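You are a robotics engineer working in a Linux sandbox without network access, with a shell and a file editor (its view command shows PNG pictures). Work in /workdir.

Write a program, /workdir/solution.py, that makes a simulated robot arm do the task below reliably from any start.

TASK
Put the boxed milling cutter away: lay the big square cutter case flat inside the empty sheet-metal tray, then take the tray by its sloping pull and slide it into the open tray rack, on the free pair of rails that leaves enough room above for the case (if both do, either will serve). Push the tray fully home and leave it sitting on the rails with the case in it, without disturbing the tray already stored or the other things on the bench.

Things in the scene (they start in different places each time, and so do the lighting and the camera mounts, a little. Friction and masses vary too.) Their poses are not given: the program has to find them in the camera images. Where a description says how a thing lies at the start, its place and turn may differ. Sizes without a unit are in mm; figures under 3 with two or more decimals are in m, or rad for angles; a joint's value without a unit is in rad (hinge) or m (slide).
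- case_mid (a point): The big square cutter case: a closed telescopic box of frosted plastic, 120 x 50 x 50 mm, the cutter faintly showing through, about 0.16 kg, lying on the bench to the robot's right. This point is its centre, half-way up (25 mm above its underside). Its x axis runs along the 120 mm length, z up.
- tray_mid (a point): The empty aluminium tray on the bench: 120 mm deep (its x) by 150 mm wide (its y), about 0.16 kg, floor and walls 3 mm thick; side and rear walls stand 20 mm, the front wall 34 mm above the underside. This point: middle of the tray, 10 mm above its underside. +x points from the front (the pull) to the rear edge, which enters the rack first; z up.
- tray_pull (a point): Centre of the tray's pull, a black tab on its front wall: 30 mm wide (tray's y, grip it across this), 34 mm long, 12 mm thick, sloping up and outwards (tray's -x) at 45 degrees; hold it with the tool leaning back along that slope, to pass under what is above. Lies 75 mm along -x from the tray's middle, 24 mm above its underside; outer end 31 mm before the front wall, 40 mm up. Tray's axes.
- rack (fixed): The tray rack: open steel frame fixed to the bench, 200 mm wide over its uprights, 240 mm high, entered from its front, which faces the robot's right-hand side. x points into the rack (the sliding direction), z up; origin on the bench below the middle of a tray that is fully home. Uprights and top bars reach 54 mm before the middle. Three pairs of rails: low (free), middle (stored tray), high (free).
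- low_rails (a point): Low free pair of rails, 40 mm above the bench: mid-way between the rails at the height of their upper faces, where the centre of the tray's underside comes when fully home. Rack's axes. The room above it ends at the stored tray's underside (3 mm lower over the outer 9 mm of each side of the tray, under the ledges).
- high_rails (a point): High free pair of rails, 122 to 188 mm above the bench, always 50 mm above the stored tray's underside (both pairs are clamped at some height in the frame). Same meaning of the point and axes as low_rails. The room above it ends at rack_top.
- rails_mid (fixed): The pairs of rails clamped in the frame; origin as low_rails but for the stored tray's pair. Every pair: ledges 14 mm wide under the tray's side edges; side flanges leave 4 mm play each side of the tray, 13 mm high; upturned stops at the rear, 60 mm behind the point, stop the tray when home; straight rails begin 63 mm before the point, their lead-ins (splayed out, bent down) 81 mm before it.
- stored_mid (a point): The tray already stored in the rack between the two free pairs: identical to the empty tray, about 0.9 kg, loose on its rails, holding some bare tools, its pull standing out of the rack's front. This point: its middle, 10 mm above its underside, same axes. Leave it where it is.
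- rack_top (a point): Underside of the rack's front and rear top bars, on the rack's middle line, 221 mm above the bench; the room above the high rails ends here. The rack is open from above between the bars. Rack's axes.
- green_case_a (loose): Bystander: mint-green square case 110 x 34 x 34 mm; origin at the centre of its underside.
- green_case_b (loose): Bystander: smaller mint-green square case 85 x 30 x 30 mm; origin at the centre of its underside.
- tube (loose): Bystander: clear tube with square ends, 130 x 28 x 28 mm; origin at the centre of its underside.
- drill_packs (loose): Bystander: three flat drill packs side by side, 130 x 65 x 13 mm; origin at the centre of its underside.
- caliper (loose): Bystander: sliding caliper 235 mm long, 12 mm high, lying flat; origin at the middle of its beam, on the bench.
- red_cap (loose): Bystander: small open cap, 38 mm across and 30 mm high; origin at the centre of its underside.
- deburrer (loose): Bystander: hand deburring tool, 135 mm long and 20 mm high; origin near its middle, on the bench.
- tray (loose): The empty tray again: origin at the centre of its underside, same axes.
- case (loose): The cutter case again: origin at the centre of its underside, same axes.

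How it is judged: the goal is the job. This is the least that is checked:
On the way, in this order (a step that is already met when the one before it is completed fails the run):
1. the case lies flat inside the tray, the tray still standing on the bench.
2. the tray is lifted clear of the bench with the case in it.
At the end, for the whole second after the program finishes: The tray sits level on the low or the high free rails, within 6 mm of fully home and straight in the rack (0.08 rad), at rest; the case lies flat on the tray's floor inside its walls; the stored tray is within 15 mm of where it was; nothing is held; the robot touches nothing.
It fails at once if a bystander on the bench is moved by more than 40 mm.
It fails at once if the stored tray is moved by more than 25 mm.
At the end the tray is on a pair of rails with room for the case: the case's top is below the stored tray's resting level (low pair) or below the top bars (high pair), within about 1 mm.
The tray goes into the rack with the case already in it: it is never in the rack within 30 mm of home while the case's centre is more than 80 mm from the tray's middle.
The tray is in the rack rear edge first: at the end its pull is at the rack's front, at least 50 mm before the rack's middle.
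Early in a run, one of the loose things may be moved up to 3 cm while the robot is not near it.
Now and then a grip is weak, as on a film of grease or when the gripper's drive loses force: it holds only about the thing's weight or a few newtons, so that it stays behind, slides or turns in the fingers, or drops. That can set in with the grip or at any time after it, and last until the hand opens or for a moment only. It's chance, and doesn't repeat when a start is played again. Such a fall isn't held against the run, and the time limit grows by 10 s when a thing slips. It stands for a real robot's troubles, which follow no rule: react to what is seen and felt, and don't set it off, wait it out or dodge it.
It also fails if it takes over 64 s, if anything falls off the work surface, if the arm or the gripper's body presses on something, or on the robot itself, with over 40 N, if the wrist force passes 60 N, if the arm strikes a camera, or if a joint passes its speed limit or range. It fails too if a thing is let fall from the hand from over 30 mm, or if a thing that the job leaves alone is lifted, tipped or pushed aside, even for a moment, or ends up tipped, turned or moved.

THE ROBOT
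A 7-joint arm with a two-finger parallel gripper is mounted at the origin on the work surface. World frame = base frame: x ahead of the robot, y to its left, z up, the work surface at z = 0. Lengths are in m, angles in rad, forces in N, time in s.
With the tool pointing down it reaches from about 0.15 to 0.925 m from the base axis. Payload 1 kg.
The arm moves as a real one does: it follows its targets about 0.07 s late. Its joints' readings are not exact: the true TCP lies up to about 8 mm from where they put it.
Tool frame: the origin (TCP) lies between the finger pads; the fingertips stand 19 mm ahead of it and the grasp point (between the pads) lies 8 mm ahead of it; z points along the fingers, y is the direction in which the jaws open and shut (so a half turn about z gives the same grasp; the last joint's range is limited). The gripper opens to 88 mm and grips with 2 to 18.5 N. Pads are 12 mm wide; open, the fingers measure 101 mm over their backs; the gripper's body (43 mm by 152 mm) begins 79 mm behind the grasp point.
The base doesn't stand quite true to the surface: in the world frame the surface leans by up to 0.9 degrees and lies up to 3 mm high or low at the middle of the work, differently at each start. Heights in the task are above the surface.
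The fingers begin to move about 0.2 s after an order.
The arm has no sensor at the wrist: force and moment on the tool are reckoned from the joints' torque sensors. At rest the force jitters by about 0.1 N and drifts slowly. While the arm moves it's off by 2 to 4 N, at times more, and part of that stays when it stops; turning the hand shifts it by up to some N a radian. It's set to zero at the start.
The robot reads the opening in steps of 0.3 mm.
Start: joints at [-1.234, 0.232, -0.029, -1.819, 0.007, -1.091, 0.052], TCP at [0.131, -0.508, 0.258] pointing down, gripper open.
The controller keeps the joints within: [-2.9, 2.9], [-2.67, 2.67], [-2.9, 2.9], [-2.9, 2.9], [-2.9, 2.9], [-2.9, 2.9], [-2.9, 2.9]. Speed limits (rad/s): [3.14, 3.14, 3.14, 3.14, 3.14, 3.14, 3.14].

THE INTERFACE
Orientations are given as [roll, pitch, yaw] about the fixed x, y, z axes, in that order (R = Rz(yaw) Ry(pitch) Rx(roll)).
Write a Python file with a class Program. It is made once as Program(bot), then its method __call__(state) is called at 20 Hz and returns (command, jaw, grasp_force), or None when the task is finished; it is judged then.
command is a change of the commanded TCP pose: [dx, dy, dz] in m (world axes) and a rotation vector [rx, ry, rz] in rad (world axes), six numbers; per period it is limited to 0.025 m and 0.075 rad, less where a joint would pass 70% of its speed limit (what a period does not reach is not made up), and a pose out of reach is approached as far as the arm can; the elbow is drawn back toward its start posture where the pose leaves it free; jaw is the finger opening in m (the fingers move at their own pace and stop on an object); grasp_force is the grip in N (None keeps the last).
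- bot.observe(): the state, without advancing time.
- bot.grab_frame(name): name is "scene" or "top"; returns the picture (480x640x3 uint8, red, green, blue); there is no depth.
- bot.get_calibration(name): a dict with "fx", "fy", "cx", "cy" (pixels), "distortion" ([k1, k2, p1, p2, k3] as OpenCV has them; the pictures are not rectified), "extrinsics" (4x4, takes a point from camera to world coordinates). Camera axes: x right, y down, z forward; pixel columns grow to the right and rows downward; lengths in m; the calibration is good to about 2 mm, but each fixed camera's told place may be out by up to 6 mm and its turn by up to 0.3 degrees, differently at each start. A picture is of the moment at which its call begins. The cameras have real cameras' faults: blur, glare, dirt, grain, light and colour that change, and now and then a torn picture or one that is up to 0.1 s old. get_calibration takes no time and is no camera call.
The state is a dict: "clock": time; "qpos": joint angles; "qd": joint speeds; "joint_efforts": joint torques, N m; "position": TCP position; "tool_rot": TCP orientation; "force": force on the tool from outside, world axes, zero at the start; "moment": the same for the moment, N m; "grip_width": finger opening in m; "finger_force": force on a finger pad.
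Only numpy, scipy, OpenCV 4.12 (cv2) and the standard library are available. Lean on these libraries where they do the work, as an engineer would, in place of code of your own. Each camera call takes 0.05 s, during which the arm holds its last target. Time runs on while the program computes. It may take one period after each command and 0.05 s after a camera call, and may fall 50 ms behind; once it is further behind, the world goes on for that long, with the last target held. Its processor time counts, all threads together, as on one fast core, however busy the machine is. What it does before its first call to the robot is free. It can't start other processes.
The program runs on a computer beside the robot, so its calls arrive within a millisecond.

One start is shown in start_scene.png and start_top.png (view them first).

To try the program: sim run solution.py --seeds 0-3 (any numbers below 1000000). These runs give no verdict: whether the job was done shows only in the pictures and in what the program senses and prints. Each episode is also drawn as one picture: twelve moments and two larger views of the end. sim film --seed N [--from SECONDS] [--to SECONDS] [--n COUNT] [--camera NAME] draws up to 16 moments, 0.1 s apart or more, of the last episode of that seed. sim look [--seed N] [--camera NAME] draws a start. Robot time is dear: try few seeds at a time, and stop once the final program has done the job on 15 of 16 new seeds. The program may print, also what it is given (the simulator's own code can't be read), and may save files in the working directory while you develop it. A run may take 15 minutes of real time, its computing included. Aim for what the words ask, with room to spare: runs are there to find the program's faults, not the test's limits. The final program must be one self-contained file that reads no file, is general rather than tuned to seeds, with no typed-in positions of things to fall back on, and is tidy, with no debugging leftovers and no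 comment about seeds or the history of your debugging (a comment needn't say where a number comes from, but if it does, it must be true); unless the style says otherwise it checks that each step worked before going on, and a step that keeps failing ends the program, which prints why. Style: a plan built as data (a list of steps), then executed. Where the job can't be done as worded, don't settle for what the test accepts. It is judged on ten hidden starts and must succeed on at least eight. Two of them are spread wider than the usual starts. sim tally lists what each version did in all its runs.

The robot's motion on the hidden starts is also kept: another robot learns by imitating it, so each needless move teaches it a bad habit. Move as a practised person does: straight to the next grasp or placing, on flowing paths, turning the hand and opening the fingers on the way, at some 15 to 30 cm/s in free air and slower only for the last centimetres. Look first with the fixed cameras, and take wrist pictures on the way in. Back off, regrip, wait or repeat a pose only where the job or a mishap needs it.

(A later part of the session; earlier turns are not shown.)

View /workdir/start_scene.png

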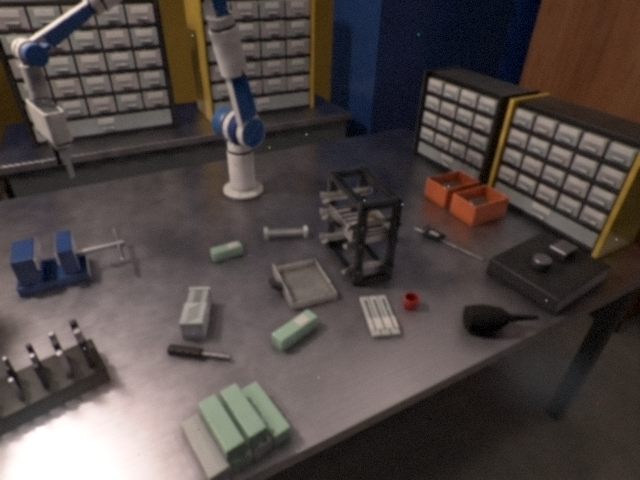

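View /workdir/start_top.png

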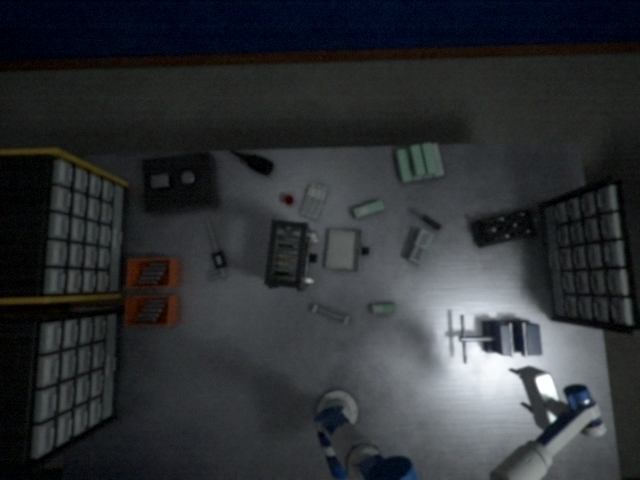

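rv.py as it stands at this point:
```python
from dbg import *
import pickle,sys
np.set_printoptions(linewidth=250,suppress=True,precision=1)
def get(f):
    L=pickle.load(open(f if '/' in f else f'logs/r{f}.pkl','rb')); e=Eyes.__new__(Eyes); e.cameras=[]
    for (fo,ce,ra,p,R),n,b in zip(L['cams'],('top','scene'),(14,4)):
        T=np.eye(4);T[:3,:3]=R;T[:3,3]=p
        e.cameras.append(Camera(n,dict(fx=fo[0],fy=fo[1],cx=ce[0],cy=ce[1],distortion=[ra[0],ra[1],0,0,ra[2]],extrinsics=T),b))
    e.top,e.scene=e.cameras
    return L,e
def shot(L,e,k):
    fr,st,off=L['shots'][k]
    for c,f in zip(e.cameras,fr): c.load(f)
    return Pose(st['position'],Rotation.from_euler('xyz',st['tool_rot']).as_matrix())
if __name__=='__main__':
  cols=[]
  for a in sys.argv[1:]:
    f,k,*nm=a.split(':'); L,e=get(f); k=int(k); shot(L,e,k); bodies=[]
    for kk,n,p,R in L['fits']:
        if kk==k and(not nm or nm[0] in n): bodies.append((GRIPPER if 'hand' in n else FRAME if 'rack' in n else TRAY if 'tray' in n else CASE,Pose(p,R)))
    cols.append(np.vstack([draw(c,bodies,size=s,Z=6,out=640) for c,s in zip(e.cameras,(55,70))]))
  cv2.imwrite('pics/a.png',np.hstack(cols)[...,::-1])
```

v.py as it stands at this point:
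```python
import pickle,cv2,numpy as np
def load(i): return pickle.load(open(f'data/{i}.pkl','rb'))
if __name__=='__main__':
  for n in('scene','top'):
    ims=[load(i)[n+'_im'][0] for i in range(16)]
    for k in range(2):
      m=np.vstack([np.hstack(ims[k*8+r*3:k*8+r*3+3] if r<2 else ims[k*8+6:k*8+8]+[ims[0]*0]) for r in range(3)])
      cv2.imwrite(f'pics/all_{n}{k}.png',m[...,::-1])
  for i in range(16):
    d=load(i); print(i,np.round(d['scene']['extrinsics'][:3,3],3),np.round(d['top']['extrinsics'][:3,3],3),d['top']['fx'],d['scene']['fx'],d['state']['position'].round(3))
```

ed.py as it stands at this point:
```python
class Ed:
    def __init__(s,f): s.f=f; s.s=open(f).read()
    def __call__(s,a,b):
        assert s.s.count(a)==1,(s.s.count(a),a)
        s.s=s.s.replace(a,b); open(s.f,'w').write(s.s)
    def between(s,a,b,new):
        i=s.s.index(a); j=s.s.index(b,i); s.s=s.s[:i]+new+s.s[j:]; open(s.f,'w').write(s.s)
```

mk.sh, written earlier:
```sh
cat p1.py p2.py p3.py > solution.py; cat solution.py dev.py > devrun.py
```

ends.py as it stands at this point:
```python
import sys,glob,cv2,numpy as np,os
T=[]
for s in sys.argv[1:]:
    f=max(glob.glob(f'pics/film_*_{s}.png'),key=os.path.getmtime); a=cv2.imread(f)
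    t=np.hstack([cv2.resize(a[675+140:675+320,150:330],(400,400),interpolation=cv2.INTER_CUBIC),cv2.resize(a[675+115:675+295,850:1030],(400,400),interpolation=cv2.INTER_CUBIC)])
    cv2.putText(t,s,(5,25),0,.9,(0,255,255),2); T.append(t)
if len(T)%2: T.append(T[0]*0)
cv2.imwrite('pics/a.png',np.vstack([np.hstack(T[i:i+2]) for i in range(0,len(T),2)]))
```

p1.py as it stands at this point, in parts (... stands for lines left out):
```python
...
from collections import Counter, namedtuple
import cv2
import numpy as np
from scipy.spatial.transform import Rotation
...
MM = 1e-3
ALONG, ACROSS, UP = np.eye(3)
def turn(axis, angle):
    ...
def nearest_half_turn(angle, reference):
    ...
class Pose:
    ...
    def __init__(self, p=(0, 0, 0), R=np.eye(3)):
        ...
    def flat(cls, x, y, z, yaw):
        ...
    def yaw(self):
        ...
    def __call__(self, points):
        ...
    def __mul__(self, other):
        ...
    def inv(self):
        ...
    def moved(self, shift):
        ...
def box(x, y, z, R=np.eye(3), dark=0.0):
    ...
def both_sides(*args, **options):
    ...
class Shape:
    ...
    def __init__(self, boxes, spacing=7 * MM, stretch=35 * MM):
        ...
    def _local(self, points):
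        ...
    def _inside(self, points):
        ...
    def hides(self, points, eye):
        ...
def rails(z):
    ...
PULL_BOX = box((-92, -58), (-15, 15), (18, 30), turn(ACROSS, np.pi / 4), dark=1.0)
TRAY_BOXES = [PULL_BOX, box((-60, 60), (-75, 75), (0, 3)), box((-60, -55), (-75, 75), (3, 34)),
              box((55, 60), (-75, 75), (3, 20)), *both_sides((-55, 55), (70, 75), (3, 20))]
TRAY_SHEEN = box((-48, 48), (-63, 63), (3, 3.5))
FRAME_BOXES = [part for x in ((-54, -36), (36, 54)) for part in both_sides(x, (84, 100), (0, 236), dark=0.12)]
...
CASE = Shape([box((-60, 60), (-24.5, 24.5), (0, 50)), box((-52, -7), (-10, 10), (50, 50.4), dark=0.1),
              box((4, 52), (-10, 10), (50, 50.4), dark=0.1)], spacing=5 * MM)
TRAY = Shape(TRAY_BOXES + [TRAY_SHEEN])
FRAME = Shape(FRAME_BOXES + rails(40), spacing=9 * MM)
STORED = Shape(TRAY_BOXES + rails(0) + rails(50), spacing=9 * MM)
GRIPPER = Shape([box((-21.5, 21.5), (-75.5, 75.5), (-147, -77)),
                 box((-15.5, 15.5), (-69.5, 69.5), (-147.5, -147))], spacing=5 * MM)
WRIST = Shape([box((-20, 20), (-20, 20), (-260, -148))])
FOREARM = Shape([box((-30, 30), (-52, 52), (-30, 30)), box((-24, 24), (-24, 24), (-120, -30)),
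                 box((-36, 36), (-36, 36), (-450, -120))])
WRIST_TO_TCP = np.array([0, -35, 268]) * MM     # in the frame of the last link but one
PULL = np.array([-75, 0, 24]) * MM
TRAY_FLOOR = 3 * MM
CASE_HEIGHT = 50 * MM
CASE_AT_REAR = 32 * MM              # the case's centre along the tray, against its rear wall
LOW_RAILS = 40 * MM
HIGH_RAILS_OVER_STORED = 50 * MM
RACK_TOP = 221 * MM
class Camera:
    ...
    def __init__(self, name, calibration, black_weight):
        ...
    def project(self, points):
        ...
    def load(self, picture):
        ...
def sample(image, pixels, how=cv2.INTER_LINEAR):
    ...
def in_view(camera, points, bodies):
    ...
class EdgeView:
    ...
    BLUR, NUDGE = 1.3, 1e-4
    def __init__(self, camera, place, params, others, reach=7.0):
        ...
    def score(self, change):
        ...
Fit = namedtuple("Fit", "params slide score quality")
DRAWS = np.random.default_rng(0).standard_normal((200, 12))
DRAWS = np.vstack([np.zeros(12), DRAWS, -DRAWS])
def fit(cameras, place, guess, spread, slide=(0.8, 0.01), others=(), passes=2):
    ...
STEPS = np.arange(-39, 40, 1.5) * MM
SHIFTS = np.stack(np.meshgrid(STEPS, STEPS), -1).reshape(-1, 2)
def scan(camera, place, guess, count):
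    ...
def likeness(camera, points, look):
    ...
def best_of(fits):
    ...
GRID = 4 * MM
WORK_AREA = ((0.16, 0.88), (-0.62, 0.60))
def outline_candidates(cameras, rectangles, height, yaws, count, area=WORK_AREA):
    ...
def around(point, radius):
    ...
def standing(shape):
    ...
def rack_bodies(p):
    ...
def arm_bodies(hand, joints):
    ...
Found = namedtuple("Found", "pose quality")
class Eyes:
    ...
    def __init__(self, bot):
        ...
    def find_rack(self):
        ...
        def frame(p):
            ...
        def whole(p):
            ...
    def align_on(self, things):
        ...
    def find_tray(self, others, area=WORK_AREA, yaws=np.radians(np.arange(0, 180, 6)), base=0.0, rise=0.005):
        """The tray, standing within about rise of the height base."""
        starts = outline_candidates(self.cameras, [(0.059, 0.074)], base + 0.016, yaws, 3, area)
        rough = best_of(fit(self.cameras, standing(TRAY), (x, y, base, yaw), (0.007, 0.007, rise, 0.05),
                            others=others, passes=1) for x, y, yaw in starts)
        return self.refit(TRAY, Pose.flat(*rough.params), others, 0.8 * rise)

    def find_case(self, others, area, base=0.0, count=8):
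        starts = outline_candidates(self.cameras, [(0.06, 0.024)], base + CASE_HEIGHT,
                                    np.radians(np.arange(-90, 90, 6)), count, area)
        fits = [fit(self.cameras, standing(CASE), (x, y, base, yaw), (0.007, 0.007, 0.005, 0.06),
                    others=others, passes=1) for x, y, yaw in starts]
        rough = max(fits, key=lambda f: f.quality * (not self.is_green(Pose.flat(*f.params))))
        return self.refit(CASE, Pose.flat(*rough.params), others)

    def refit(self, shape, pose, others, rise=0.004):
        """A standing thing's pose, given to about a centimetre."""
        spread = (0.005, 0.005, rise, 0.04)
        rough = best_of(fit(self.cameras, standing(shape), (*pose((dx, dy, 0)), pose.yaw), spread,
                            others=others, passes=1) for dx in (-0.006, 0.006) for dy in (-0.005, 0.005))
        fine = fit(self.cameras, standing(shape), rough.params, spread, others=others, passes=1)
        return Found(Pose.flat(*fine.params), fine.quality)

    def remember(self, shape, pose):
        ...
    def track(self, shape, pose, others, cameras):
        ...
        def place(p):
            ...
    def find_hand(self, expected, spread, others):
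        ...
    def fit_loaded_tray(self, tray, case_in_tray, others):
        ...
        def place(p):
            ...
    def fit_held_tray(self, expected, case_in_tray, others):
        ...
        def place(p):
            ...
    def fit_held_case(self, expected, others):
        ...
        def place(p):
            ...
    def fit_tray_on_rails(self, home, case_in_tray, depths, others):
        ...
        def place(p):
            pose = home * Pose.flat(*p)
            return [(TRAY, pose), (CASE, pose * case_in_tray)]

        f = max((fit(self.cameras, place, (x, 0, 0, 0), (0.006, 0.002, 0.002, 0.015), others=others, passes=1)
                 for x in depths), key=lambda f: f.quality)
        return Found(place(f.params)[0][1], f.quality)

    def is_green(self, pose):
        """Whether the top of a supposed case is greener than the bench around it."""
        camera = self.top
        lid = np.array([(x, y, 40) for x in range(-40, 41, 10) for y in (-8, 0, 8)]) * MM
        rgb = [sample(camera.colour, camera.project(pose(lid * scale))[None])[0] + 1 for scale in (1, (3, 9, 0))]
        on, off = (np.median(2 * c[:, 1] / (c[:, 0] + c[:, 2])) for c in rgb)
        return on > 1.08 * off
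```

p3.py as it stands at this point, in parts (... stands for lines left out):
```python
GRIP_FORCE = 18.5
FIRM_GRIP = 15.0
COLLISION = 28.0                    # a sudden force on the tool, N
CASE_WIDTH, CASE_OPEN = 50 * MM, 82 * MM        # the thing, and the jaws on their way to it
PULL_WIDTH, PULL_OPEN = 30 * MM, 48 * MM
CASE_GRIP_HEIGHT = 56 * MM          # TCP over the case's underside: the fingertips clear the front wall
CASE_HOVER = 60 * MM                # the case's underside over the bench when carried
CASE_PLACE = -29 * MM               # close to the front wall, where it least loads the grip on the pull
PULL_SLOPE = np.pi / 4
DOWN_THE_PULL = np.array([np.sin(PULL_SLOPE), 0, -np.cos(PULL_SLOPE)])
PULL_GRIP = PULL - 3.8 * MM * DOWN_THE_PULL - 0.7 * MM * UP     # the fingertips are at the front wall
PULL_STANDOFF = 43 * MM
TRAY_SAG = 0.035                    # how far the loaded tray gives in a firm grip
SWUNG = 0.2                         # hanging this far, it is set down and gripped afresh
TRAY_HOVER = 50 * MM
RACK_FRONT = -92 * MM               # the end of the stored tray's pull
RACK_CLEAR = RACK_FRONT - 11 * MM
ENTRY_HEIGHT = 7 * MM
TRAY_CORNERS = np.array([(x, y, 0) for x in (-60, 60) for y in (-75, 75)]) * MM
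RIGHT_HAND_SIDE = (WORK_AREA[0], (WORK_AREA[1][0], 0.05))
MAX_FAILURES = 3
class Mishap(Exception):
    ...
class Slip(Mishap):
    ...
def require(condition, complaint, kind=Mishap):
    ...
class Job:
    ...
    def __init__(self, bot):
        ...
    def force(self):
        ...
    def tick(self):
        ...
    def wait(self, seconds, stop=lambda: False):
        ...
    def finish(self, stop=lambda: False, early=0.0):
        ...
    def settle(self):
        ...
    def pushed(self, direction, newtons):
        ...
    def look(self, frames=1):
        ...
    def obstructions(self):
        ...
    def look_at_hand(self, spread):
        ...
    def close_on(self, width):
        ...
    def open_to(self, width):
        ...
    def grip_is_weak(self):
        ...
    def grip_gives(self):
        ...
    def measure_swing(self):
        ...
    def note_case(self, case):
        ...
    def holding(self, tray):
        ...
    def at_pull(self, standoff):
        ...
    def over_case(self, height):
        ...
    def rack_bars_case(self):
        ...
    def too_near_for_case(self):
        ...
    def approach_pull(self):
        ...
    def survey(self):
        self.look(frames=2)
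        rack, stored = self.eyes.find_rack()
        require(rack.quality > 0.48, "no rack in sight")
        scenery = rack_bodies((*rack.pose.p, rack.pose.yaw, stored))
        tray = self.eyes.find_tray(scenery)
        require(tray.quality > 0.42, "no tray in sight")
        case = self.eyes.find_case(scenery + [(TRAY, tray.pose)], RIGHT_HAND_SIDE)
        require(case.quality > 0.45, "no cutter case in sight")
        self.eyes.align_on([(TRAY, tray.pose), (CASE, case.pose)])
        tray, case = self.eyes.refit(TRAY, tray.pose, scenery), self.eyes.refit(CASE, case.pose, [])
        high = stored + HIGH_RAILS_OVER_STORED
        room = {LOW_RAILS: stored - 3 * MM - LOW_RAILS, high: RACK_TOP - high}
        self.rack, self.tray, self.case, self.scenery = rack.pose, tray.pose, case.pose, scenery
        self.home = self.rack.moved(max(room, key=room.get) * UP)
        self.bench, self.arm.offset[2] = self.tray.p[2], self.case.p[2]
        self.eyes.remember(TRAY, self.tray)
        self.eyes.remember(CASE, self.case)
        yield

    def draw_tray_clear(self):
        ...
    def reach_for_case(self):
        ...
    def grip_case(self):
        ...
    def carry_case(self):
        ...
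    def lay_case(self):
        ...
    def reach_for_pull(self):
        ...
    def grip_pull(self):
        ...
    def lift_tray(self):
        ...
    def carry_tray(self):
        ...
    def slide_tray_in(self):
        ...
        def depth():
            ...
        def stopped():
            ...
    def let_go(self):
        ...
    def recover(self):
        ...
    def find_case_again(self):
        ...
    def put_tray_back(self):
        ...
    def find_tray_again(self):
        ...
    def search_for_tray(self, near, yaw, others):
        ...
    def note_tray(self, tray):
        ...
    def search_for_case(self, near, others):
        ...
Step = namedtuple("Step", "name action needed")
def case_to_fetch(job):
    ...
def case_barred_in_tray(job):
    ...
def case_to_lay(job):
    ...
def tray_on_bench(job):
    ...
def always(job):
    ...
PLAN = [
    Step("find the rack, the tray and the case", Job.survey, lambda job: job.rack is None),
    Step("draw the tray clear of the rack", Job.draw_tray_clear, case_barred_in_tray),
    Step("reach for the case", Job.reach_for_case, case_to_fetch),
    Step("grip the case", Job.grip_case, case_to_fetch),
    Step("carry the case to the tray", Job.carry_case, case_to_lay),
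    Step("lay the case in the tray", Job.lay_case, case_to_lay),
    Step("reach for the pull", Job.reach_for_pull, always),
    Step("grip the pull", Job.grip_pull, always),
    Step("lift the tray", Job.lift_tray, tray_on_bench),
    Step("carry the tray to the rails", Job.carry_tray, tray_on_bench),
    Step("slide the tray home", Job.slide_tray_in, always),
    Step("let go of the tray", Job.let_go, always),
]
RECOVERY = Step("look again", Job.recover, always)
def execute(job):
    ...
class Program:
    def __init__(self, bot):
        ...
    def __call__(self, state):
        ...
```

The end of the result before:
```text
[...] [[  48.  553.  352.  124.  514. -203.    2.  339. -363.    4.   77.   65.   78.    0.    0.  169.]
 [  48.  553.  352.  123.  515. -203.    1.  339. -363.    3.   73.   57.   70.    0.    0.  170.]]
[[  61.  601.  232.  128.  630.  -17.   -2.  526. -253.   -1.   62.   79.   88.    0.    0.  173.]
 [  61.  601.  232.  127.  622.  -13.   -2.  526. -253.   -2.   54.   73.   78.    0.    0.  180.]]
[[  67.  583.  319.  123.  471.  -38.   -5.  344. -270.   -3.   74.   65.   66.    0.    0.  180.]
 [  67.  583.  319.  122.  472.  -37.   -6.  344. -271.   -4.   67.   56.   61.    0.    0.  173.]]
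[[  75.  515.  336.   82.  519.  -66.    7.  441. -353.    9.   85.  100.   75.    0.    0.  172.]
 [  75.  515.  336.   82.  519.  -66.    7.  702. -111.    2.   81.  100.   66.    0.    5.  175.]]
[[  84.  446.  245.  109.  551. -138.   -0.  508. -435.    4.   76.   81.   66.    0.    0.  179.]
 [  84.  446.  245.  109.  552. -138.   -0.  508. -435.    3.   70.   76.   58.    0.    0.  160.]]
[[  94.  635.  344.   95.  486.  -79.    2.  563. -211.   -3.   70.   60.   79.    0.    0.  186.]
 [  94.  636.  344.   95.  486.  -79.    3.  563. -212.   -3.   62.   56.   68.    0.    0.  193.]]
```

```bash
cd /workdir && export OMP_NUM_THREADS=1 OPENBLAS_NUM_THREADS=1; cat > t30.py <<'E'
from rv import *
from v import load
from multiprocessing import Pool
def green(e,pose):
    lid=np.array([(x,y,40) for x in range(-40,41,10) for y in (-8,0,8)])*MM; out=[]
    for c in e.cameras:
        rgb=[sample(c.colour,c.project(pose(lid*s))[None])[0]+1 for s in (1,(3,9,0))]
        on,off=(np.median(2*c[:,1]/(c[:,0]+c[:,2])) for c in rgb); out.append(on/off)
    return out
def job(i):
    d=load(i); e=Eyes(B(d))
    for c in e.cameras: c.load(np.mean(d[c.name+'_im'][:2],0))
    r,h=e.find_rack(); o=rack_bodies((*r.pose.p,r.pose.yaw,h)); T=e.find_tray(o); A=((.16,.88),(-.62,.05)); o+=[(TRAY,T.pose)]; C=e.find_case(o,A)
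    st=outline_candidates(e.cameras,[(0.06,0.024)],.05,np.radians(np.arange(-90,90,6)),8,A)
    fs=[fit(e.cameras,standing(CASE),(x,y,0,yaw),(.007,.007,.005,.06),others=o,passes=1) for x,y,yaw in st]
    near=[f for f in fs if np.linalg.norm(f.params[:2]-C.pose.p[:2])<.05]; far=[f for f in fs if np.linalg.norm(f.params[:2]-C.pose.p[:2])>=.05]
    a=max(near,key=lambda f:f.quality); b=max(far,key=lambda f:f.quality) if far else a
    ng=[f.quality for f in far if not e.is_green(Pose.flat(*f.params))]
    im=draw(e.scene,[(CASE,C.pose)],size=35,Z=3,out=150); cv2.putText(im,str(i),(2,14),0,.5,(255,255,0),1)
    return (i,a.quality,*green(e,Pose.flat(*a.params)),b.quality,*green(e,Pose.flat(*b.params)),max(ng,default=0),*b.params[:2]),im
with Pool(4) as P: R=P.map(job,range(97))
A=np.array([r[0] for r in R]); np.set_printoptions(precision=2); print(A[np.argsort(A[:,1]-A[:,7])[:8]]); print(A[np.argsort(A[:,1]-A[:,4])[:8]]); print(A.min(0),A.max(0))
I=[r[1] for r in R]; I+=[I[0]*0]*(99-97); cv2.imwrite('pics/a.png',np.vstack([np.hstack(I[k:k+11]) for k in range(0,99,11)])[...,::-1])
E
python3 t30.py
```

View /workdir/pics/a.png

```text
[[78.    0.65  1.05  1.08  0.63  1.    0.99  0.63  0.51 -0.37]
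 [75.    0.7   1.02  1.01  0.66  1.05  1.08  0.66  0.7  -0.11]
 [ 5.    0.61  1.03  1.02  0.55  1.07  1.13  0.55  0.77 -0.22]
 [14.    0.7   1.02  1.02  0.61  1.    1.01  0.61  0.22 -0.49]
 [21.    0.64  1.03  1.03  0.54  1.06  1.18  0.54  0.7  -0.19]
 [32.    0.71  1.02  1.03  0.58  1.    1.08  0.58  0.22 -0.49]
 [89.    0.76  1.04  1.03  0.63  1.06  1.1   0.63  0.76 -0.14]
 [50.    0.76  1.03  1.01  0.61  0.99  1.02  0.61  0.21 -0.5 ]]
[[78.    0.65  1.05  1.08  0.63  1.    0.99  0.63  0.51 -0.37]
 [75.    0.7   1.02  1.01  0.66  1.05  1.08  0.66  0.7  -0.11]
 [ 5.    0.61  1.03  1.02  0.55  1.07  1.13  0.55  0.77 -0.22]
 [14.    0.7   1.02  1.02  0.61  1.    1.01  0.61  0.22 -0.49]
 [21.    0.64  1.03  1.03  0.54  1.06  1.18  0.54  0.7  -0.19]
 [32.    0.71  1.02  1.03  0.58  1.    1.08  0.58  0.22 -0.49]
 [89.    0.76  1.04  1.03  0.63  1.06  1.1   0.63  0.76 -0.14]
 [50.    0.76  1.03  1.01  0.61  0.99  1.02  0.61  0.21 -0.5 ]]
[ 0.    0.61  0.98  0.97  0.4   0.99  0.97  0.36  0.2  -0.51] [96.    1.06  1.08  1.1   0.74  1.25  1.21  0.74  0.85  0.03]
```

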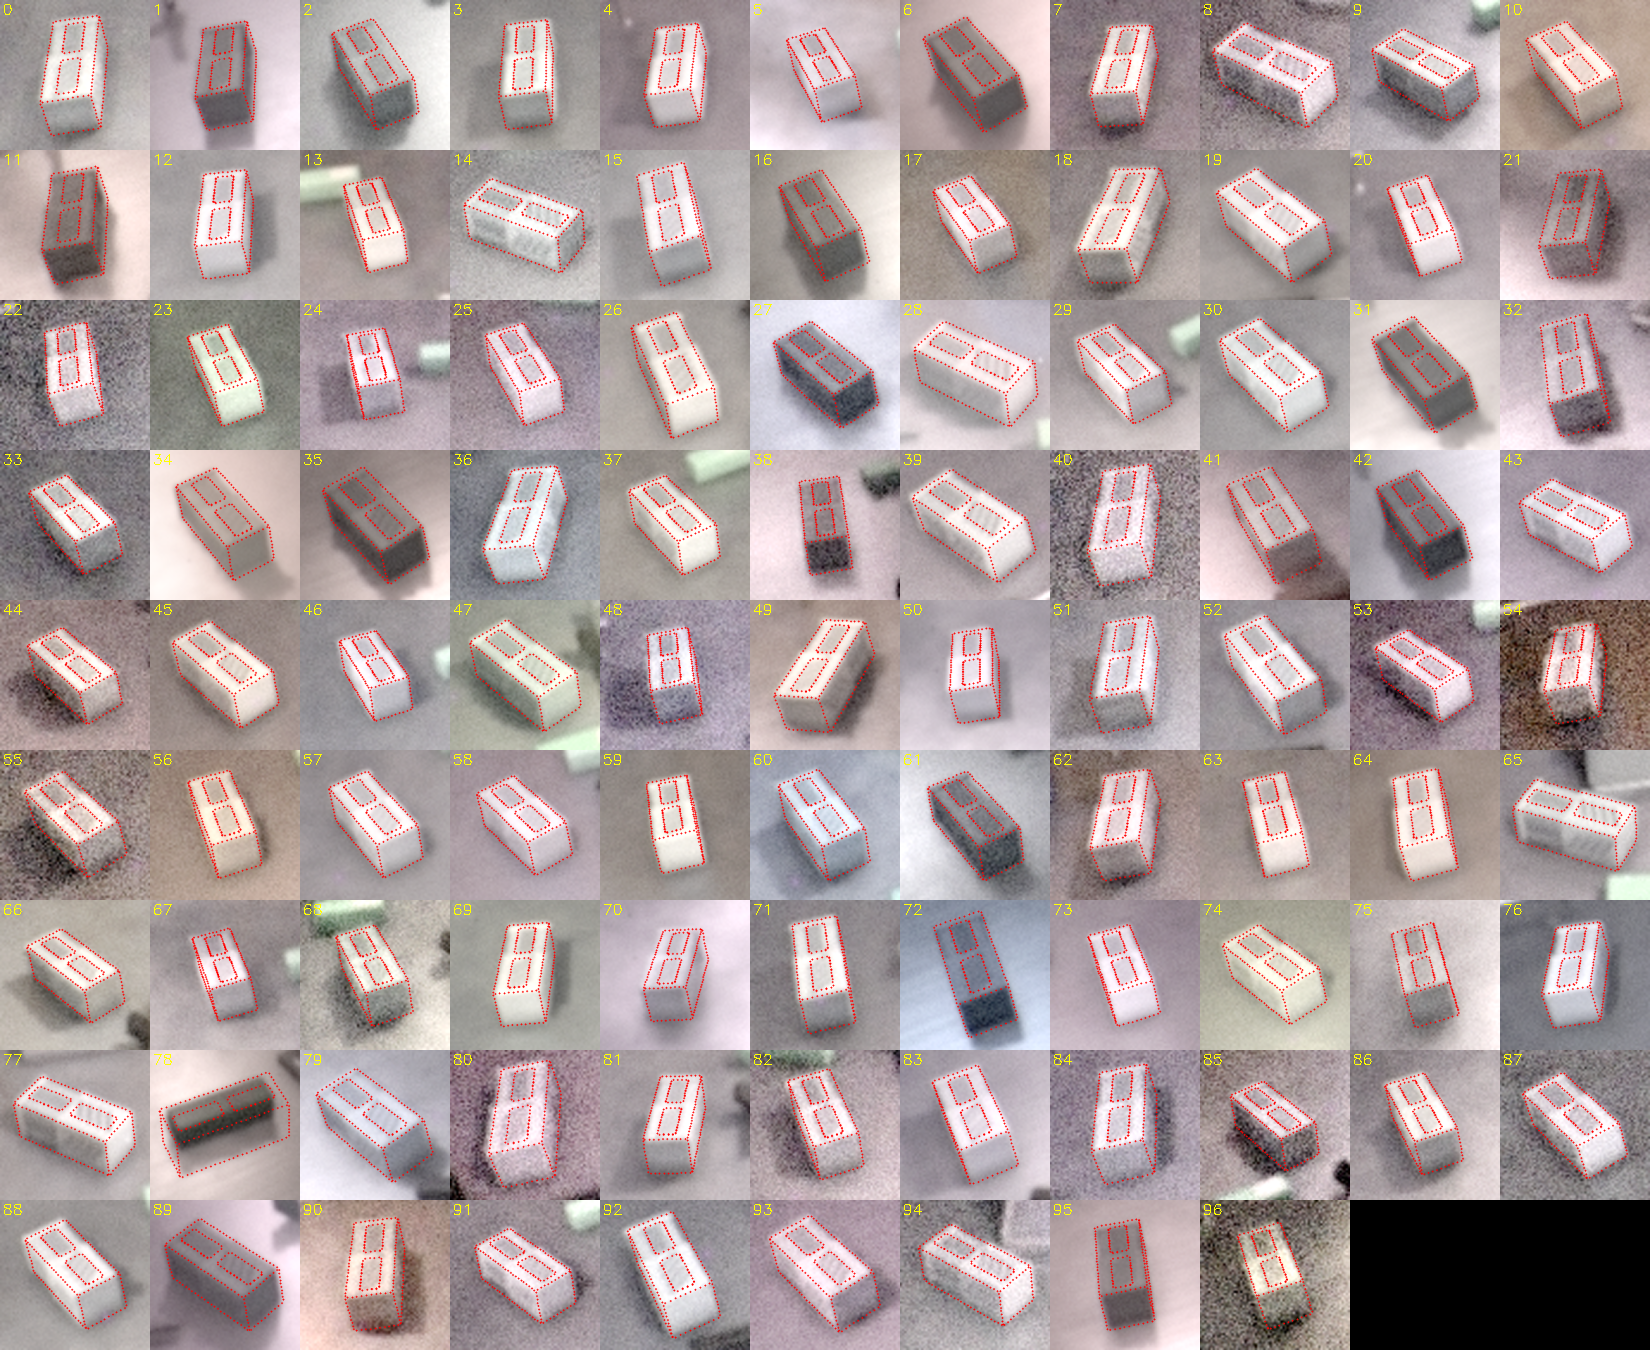

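```bash
cd /workdir && export OMP_NUM_THREADS=1 OPENBLAS_NUM_THREADS=1; python3 - <<'E'
from ed import Ed
R=Ed('p1.py')
R.between("    def find_case(","    def refit(",'''    def find_case(self, others, area, base):
        """The cutter case, standing at about the height base. The green cases are much like it in shape."""
        def merit(f):
            return f.quality - 3 * max(0.0, self.greenness(Pose.flat(*f.params)) - 1.02)

        starts = outline_candidates(self.cameras, [(0.06, 0.024)], base + CASE_HEIGHT,
                                    np.radians(np.arange(-90, 90, 6)), 10, area)
        fits = [fit(self.cameras, standing(CASE), (x, y, base, yaw), (0.007, 0.007, 0.002, 0.06),
                    others=others, passes=1) for x, y, yaw in starts]
        fits = [fit(self.cameras, standing(CASE), f.params, (0.004, 0.004, 0.002, 0.04), others=others, passes=1)
                for f in sorted(fits, key=merit)[-4:]]
        return self.refit(CASE, Pose.flat(*max(fits, key=merit).params), others)

''')
s=open('p1.py').read(); i=s.index("    def is_green")
open('p1.py','w').write(s[:i]+'''    def greenness(self, pose):
        """How many times greener a supposed case is than the bench around it."""
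        def tint(camera, points):
            red, green, blue = sample(camera.colour, camera.project(pose(points))[None])[0].T + 1
            return np.median(2 * green / (red + blue))

        body = np.array([(x, y, 35) for x in range(-40, 41, 10) for y in (-8, 0, 8)]) * MM
        return np.mean([tint(camera, body) / tint(camera, body * (3, 9, 0)) for camera in self.cameras])
''')
R=Ed('p3.py'); R("RIGHT_HAND_SIDE)\n        require","RIGHT_HAND_SIDE, tray.pose.p[2])\n        require")
E
sh mk.sh; cat > t30.py <<'E'
from rv import *
from v import load
from multiprocessing import Pool
def job(a):
    i,k=a; d=load(i); e=Eyes(B(d))
    for c in e.cameras: c.load(np.mean(d[c.name+'_im'][:2],0) if k else d[c.name+'_im'][1])
    r,h=e.find_rack(); o=rack_bodies((*r.pose.p,r.pose.yaw,h)); T=e.find_tray(o); A=((.16,.88),(-.62,.05)); o+=[(TRAY,T.pose)]; z=T.pose.p[2]; C=e.find_case(o,A,z)
    st=outline_candidates(e.cameras,[(0.06,0.024)],.05+z,np.radians(np.arange(-90,90,6)),10,A)
    fs=[fit(e.cameras,standing(CASE),(x,y,z,yaw),(.007,.007,.002,.06),others=o,passes=1) for x,y,yaw in st]
    fs=[fit(e.cameras,standing(CASE),f.params,(.004,.004,.002,.04),others=o,passes=1) for f in fs]
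    g=lambda f:e.greenness(Pose.flat(*f.params)); m=lambda f:f.quality-3*max(0,g(f)-1.02)
    near=[f for f in fs if np.linalg.norm(f.params[:2]-C.pose.p[:2])<.05]; far=[f for f in fs if np.linalg.norm(f.params[:2]-C.pose.p[:2])>=.05]
    a=max(near,key=m); b=max(far,key=m)
    return (i,k,m(a)-m(b),a.quality,g(a),*a.params[:2],(C.pose.p[2]-z)*1e3,b.quality,g(b),*b.params[:2],(b.params[2]-z)*1e3)
with Pool(4) as P: A=np.array(P.map(job,[(i,k) for i in range(97) for k in (0,1)]))
np.set_printoptions(precision=2); print(A[np.argsort(A[:,2])[:14]]); print(A.min(0),A.max(0),sep='\n'); print(A[A[:,0]==78]); print(np.abs(A[::2,5:7]-A[1::2,5:7]).max())
E
python3 t30.py
```

```text
[[14.    0.    0.02  0.63  1.02  0.56 -0.22 -2.42  0.61  1.01  0.22 -0.49  4.03]
 [84.    0.    0.09  0.58  1.04  0.51 -0.43  3.81  0.44  1.02  0.67 -0.16 -1.26]
 [ 5.    0.    0.1   0.55  1.02  0.37 -0.3  -1.    0.44  1.    0.22 -0.49  0.97]
 [78.    0.    0.11  0.58  1.    0.51 -0.37 -0.73  0.65  1.08  0.73 -0.14 -4.22]
 [75.    0.    0.12  0.67  1.02  0.44 -0.35  1.43  0.55  1.01  0.59 -0.1  -5.35]
 [90.    0.    0.12  0.63  1.03  0.54 -0.31  3.76  0.49  1.02  0.22 -0.49 -4.22]
 [43.    0.    0.12  0.81  1.08  0.46 -0.33  1.71  0.52  1.01  0.21 -0.48  1.44]
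 [21.    0.    0.13  0.58  1.03  0.46 -0.36  1.36  0.42  1.01  0.2  -0.51  0.37]
 [25.    0.    0.14  0.73  1.04  0.48 -0.21 -2.85  0.54  1.02  0.21 -0.48  4.96]
 [ 5.    1.    0.14  0.61  1.03  0.37 -0.3  -0.98  0.45  0.99  0.22 -0.49  1.  ]
 [93.    0.    0.15  0.64  1.04  0.57 -0.31 -0.42  0.44  1.01  0.21 -0.5   1.03]
 [32.    0.    0.15  0.63  1.02  0.55 -0.41  2.93  0.57  1.05  0.21 -0.49  4.48]
 [75.    1.    0.15  0.71  1.02  0.44 -0.35  1.98  0.56  1.01  0.59 -0.1  -5.67]
 [14.    1.    0.16  0.72  1.02  0.56 -0.22 -0.3   0.57  1.01  0.21 -0.49 -0.91]]
[ 0.    0.    0.02  0.55  0.98  0.34 -0.45 -6.9   0.29  0.87  0.19 -0.58 -8.26]
[96.    1.    0.61  1.07  1.08  0.66 -0.2   8.19  0.66  1.08  0.84  0.03  8.57]
[[78.    0.    0.11  0.58  1.    0.51 -0.37 -0.73  0.65  1.08  0.73 -0.14 -4.22]
 [78.    1.    0.18  0.66  1.    0.51 -0.37 -0.51  0.66  1.08  0.73 -0.14 -3.92]]
0.0007310632651188476
```

```bash
cd /workdir && python3 - <<'E'
from ed import Ed
R=Ed('p3.py'); R("RIGHT_HAND_SIDE = (WORK_AREA[0], (WORK_AREA[1][0], 0.05))","RIGHT_HAND_SIDE = ((0.25, 0.88), (-0.62, 0.05))     # the part of the bench searched for the case")
E
sh mk.sh; python3 -m pyflakes solution.py; awk 'length>120{print FILENAME": "FNR}' solution.py; md5sum solution.py; sim run solution.py --seeds 311,500-502 | grep -v drawn; sim run solution.py --seeds 503-507 | grep -v drawn; python3 ends.py 311 500 501 502 503 504 505 506 507
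```

View /workdir/pics/a.png

```text
2cd9531717cbb9d456cb2045467917f3  solution.py
seed 311: ran (19.46 s, 2.31 s of it while the program computed)
  peaks (forces smoothed over 0.04 s; joint_speed as a share of its limit): {'wrist_N': 16.98, 'joint_speed': 0.23}
  printed:
    Done: the tray is home with the case in it.
seed 500: ran (19.3 s, 2.35 s of it while the program computed)
  peaks (forces smoothed over 0.04 s; joint_speed as a share of its limit): {'wrist_N': 16.63, 'joint_speed': 0.21}
  printed:
    Done: the tray is home with the case in it.
seed 501: ran (20.47 s, 2.38 s of it while the program computed)
  peaks (forces smoothed over 0.04 s; joint_speed as a share of its limit): {'wrist_N': 12.65, 'joint_speed': 0.21}
  printed:
    Done: the tray is home with the case in it.
seed 502: ran (20.32 s, 2.33 s of it while the program computed)
  peaks (forces smoothed over 0.04 s; joint_speed as a share of its limit): {'wrist_N': 8.3, 'joint_speed': 0.22}
  printed:
    Done: the tray is home with the case in it.
4 run
seed 503: ran (19.74 s, 2.19 s of it while the program computed)
  peaks (forces smoothed over 0.04 s; joint_speed as a share of its limit): {'wrist_N': 8.71, 'joint_speed': 0.43}
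  printed:
    Done: the tray is home with the case in it.
seed 504: ran (19.68 s, 2.38 s of it while the program computed)
  peaks (forces smoothed over 0.04 s; joint_speed as a share of its limit): {'wrist_N': 14.54, 'joint_speed': 0.24}
  printed:
    Done: the tray is home with the case in it.
seed 505: ran (19.55 s, 2.4 s of it while the program computed)
  peaks (forces smoothed over 0.04 s; joint_speed as a share of its limit): {'wrist_N': 14.02, 'joint_speed': 0.43}
  printed:
    Done: the tray is home with the case in it.
seed 506: ran (19.77 s, 2.42 s of it while the program computed)
  peaks (forces smoothed over 0.04 s; joint_speed as a share of its limit): {'wrist_N': 8.96, 'joint_speed': 0.28}
  printed:
    Done: the tray is home with the case in it.
seed 507: ran (18.52 s, 2.23 s of it while the program computed)
  peaks (forces smoothed over 0.04 s; joint_speed as a share of its limit): {'wrist_N': 10.04, 'joint_speed': 0.2}
  printed:
    Done: the tray is home with the case in it.
5 run
```

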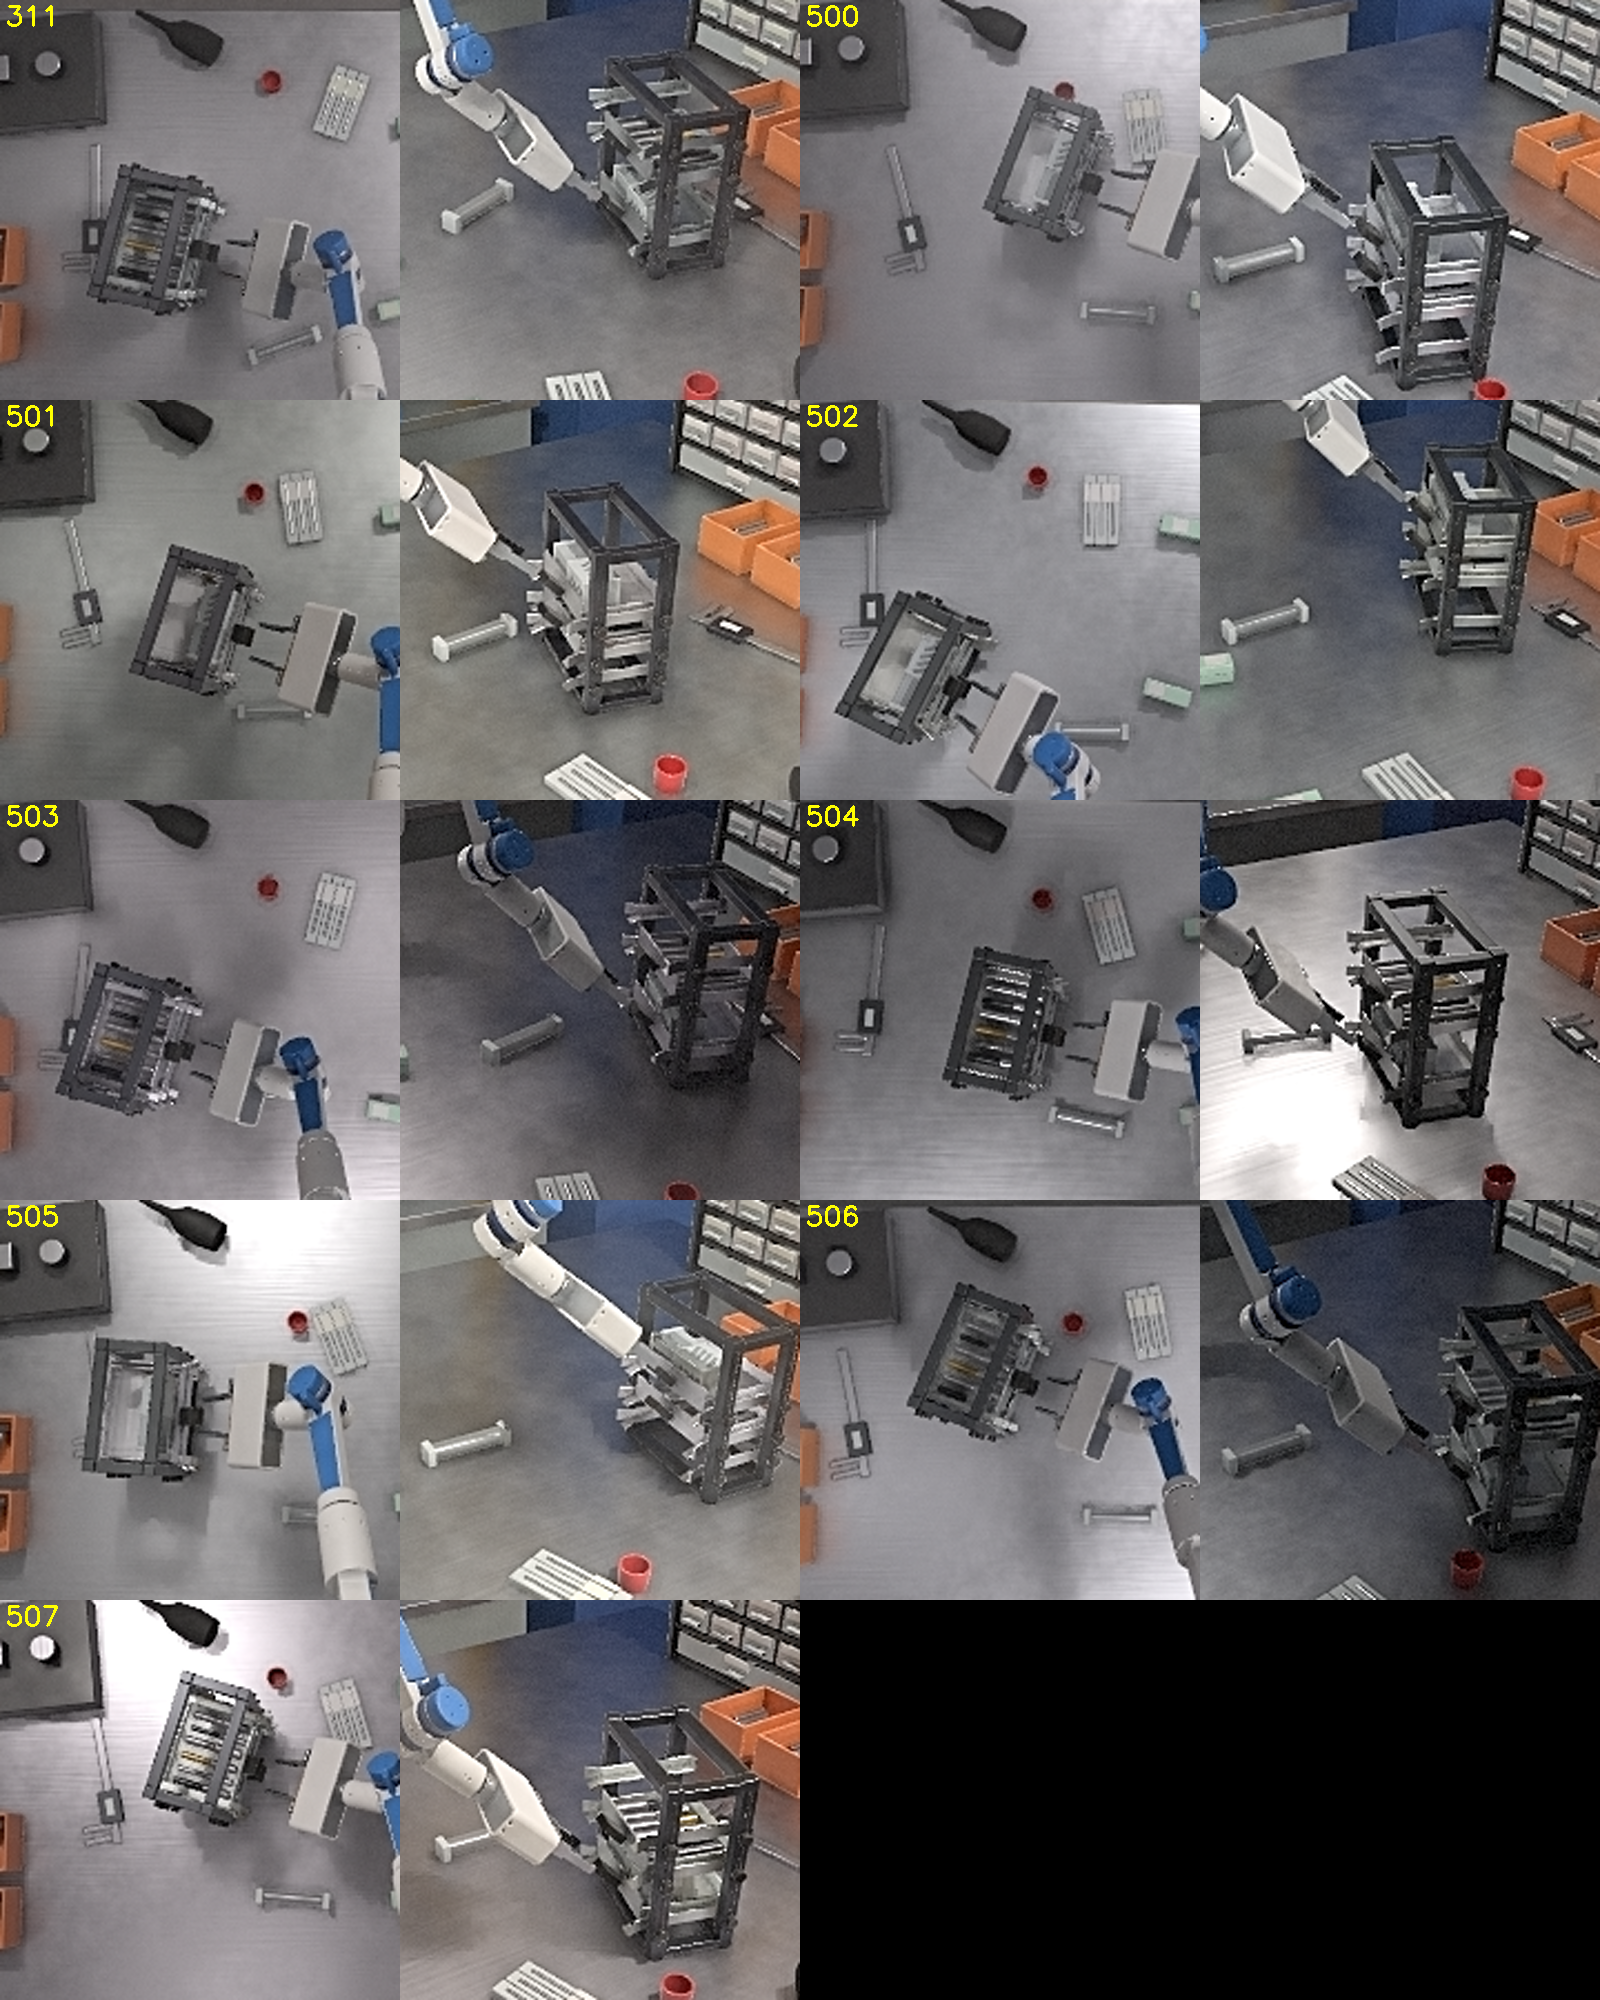

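```bash
cd /workdir && sim run solution.py --seeds 508-511 | grep -v drawn; sim run solution.py --seeds 512-515 | grep -v drawn; python3 ends.py 508 509 510 511 512 513 514 515; sim tally | tail -3
```

View /workdir/pics/a.png

```text
seed 508: ran (19.5 s, 2.5 s of it while the program computed)
  peaks (forces smoothed over 0.04 s; joint_speed as a share of its limit): {'wrist_N': 15.95, 'joint_speed': 0.36}
  printed:
    Done: the tray is home with the case in it.
seed 509: ran (19.63 s, 2.58 s of it while the program computed)
  peaks (forces smoothed over 0.04 s; joint_speed as a share of its limit): {'wrist_N': 9.78, 'joint_speed': 0.21}
  printed:
    Done: the tray is home with the case in it.
seed 510: ran (19.36 s, 2.46 s of it while the program computed)
  peaks (forces smoothed over 0.04 s; joint_speed as a share of its limit): {'wrist_N': 17.32, 'joint_speed': 0.21}
  printed:
    Done: the tray is home with the case in it.
seed 511: ran (19.62 s, 2.48 s of it while the program computed)
  peaks (forces smoothed over 0.04 s; joint_speed as a share of its limit): {'wrist_N': 10.44, 'joint_speed': 0.2}
  printed:
    Done: the tray is home with the case in it.
4 run
seed 512: ran (20.84 s, 2.24 s of it while the program computed)
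  peaks (forces smoothed over 0.04 s; joint_speed as a share of its limit): {'wrist_N': 13.22, 'joint_speed': 0.23}
  printed:
    Done: the tray is home with the case in it.
seed 513: ran (19.8 s, 2.3 s of it while the program computed)
  peaks (forces smoothed over 0.04 s; joint_speed as a share of its limit): {'wrist_N': 16.1, 'joint_speed': 0.27}
  printed:
    Done: the tray is home with the case in it.
seed 514: ran (19.53 s, 2.03 s of it while the program computed)
  peaks (forces smoothed over 0.04 s; joint_speed as a share of its limit): {'wrist_N': 11.01, 'joint_speed': 0.35}
  printed:
    Done: the tray is home with the case in it.
seed 515: ran (19.26 s, 2.41 s of it while the program computed)
  peaks (forces smoothed over 0.04 s; joint_speed as a share of its limit): {'wrist_N': 9.54, 'joint_speed': 0.21}
  printed:
    Done: the tray is home with the case in it.
4 run
version 31, devrun.py: 1 runs, on seeds 311; peak wrist force 33 N, highest fall 0 mm, largest shift of a thing to be left alone 0 mm
version 32, probe.py: 41 runs, on seeds 311,400-439; peak wrist force 0 N, highest fall 0 mm, largest shift of a thing to be left alone 0 mm
version 33, solution.py as it stands: 17 runs, on seeds 311,500-515; peak wrist force 17 N, highest fall 0 mm, largest shift of a thing to be left alone 0 mm
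```

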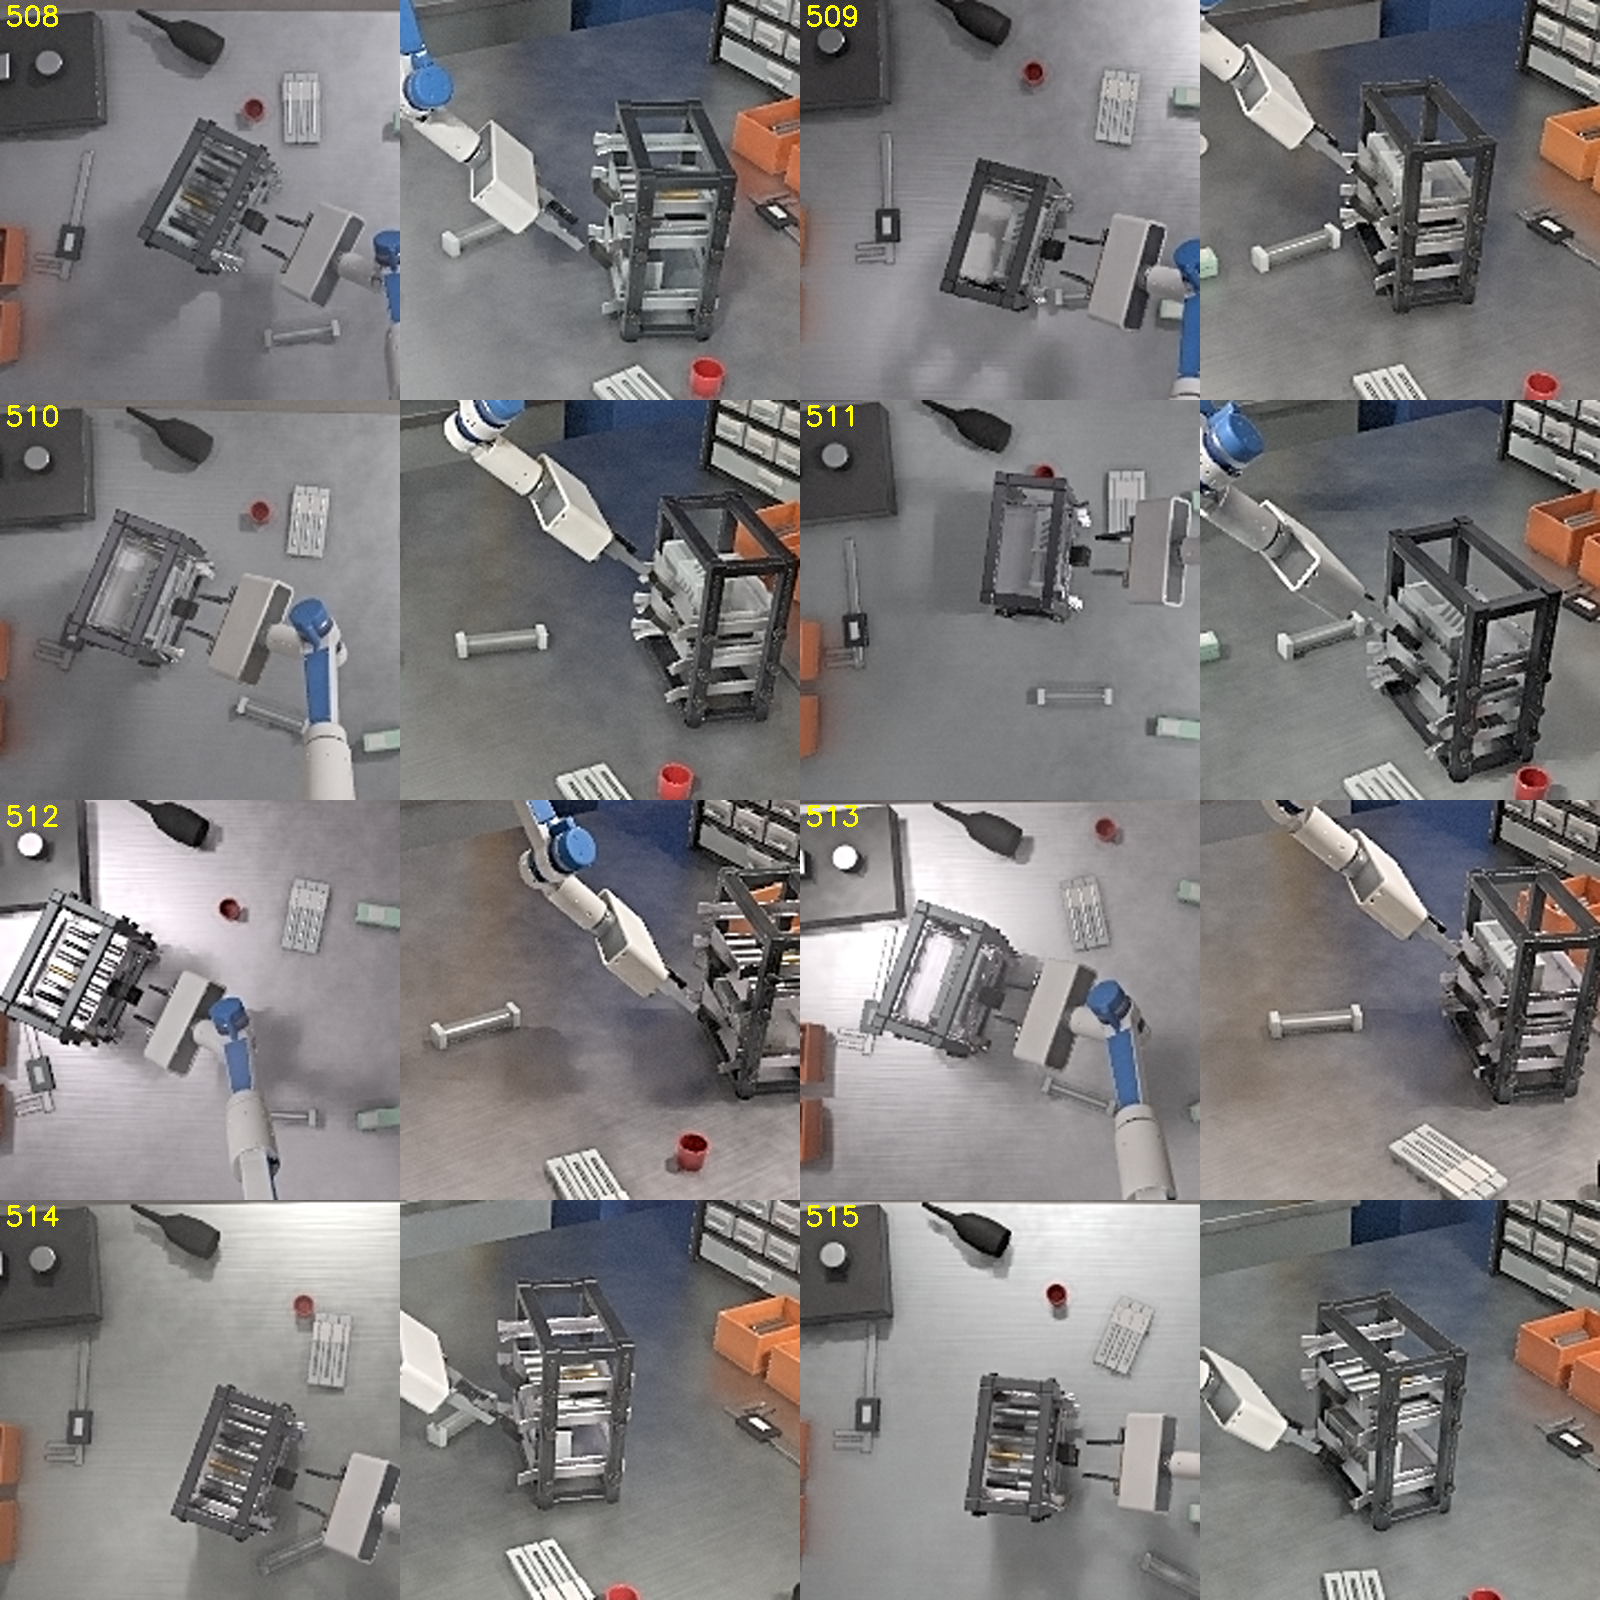

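```bash
cd /workdir && md5sum solution.py; grep -n -E "^import|^from|open\(|pickle|dbg|seed" solution.py; wc -l solution.py
```

```text
2cd9531717cbb9d456cb2045467917f3  solution.py
7:from collections import Counter, namedtuple
9:import cv2
10:import numpy as np
11:from scipy.spatial.transform import Rotation
1152 solution.py
```

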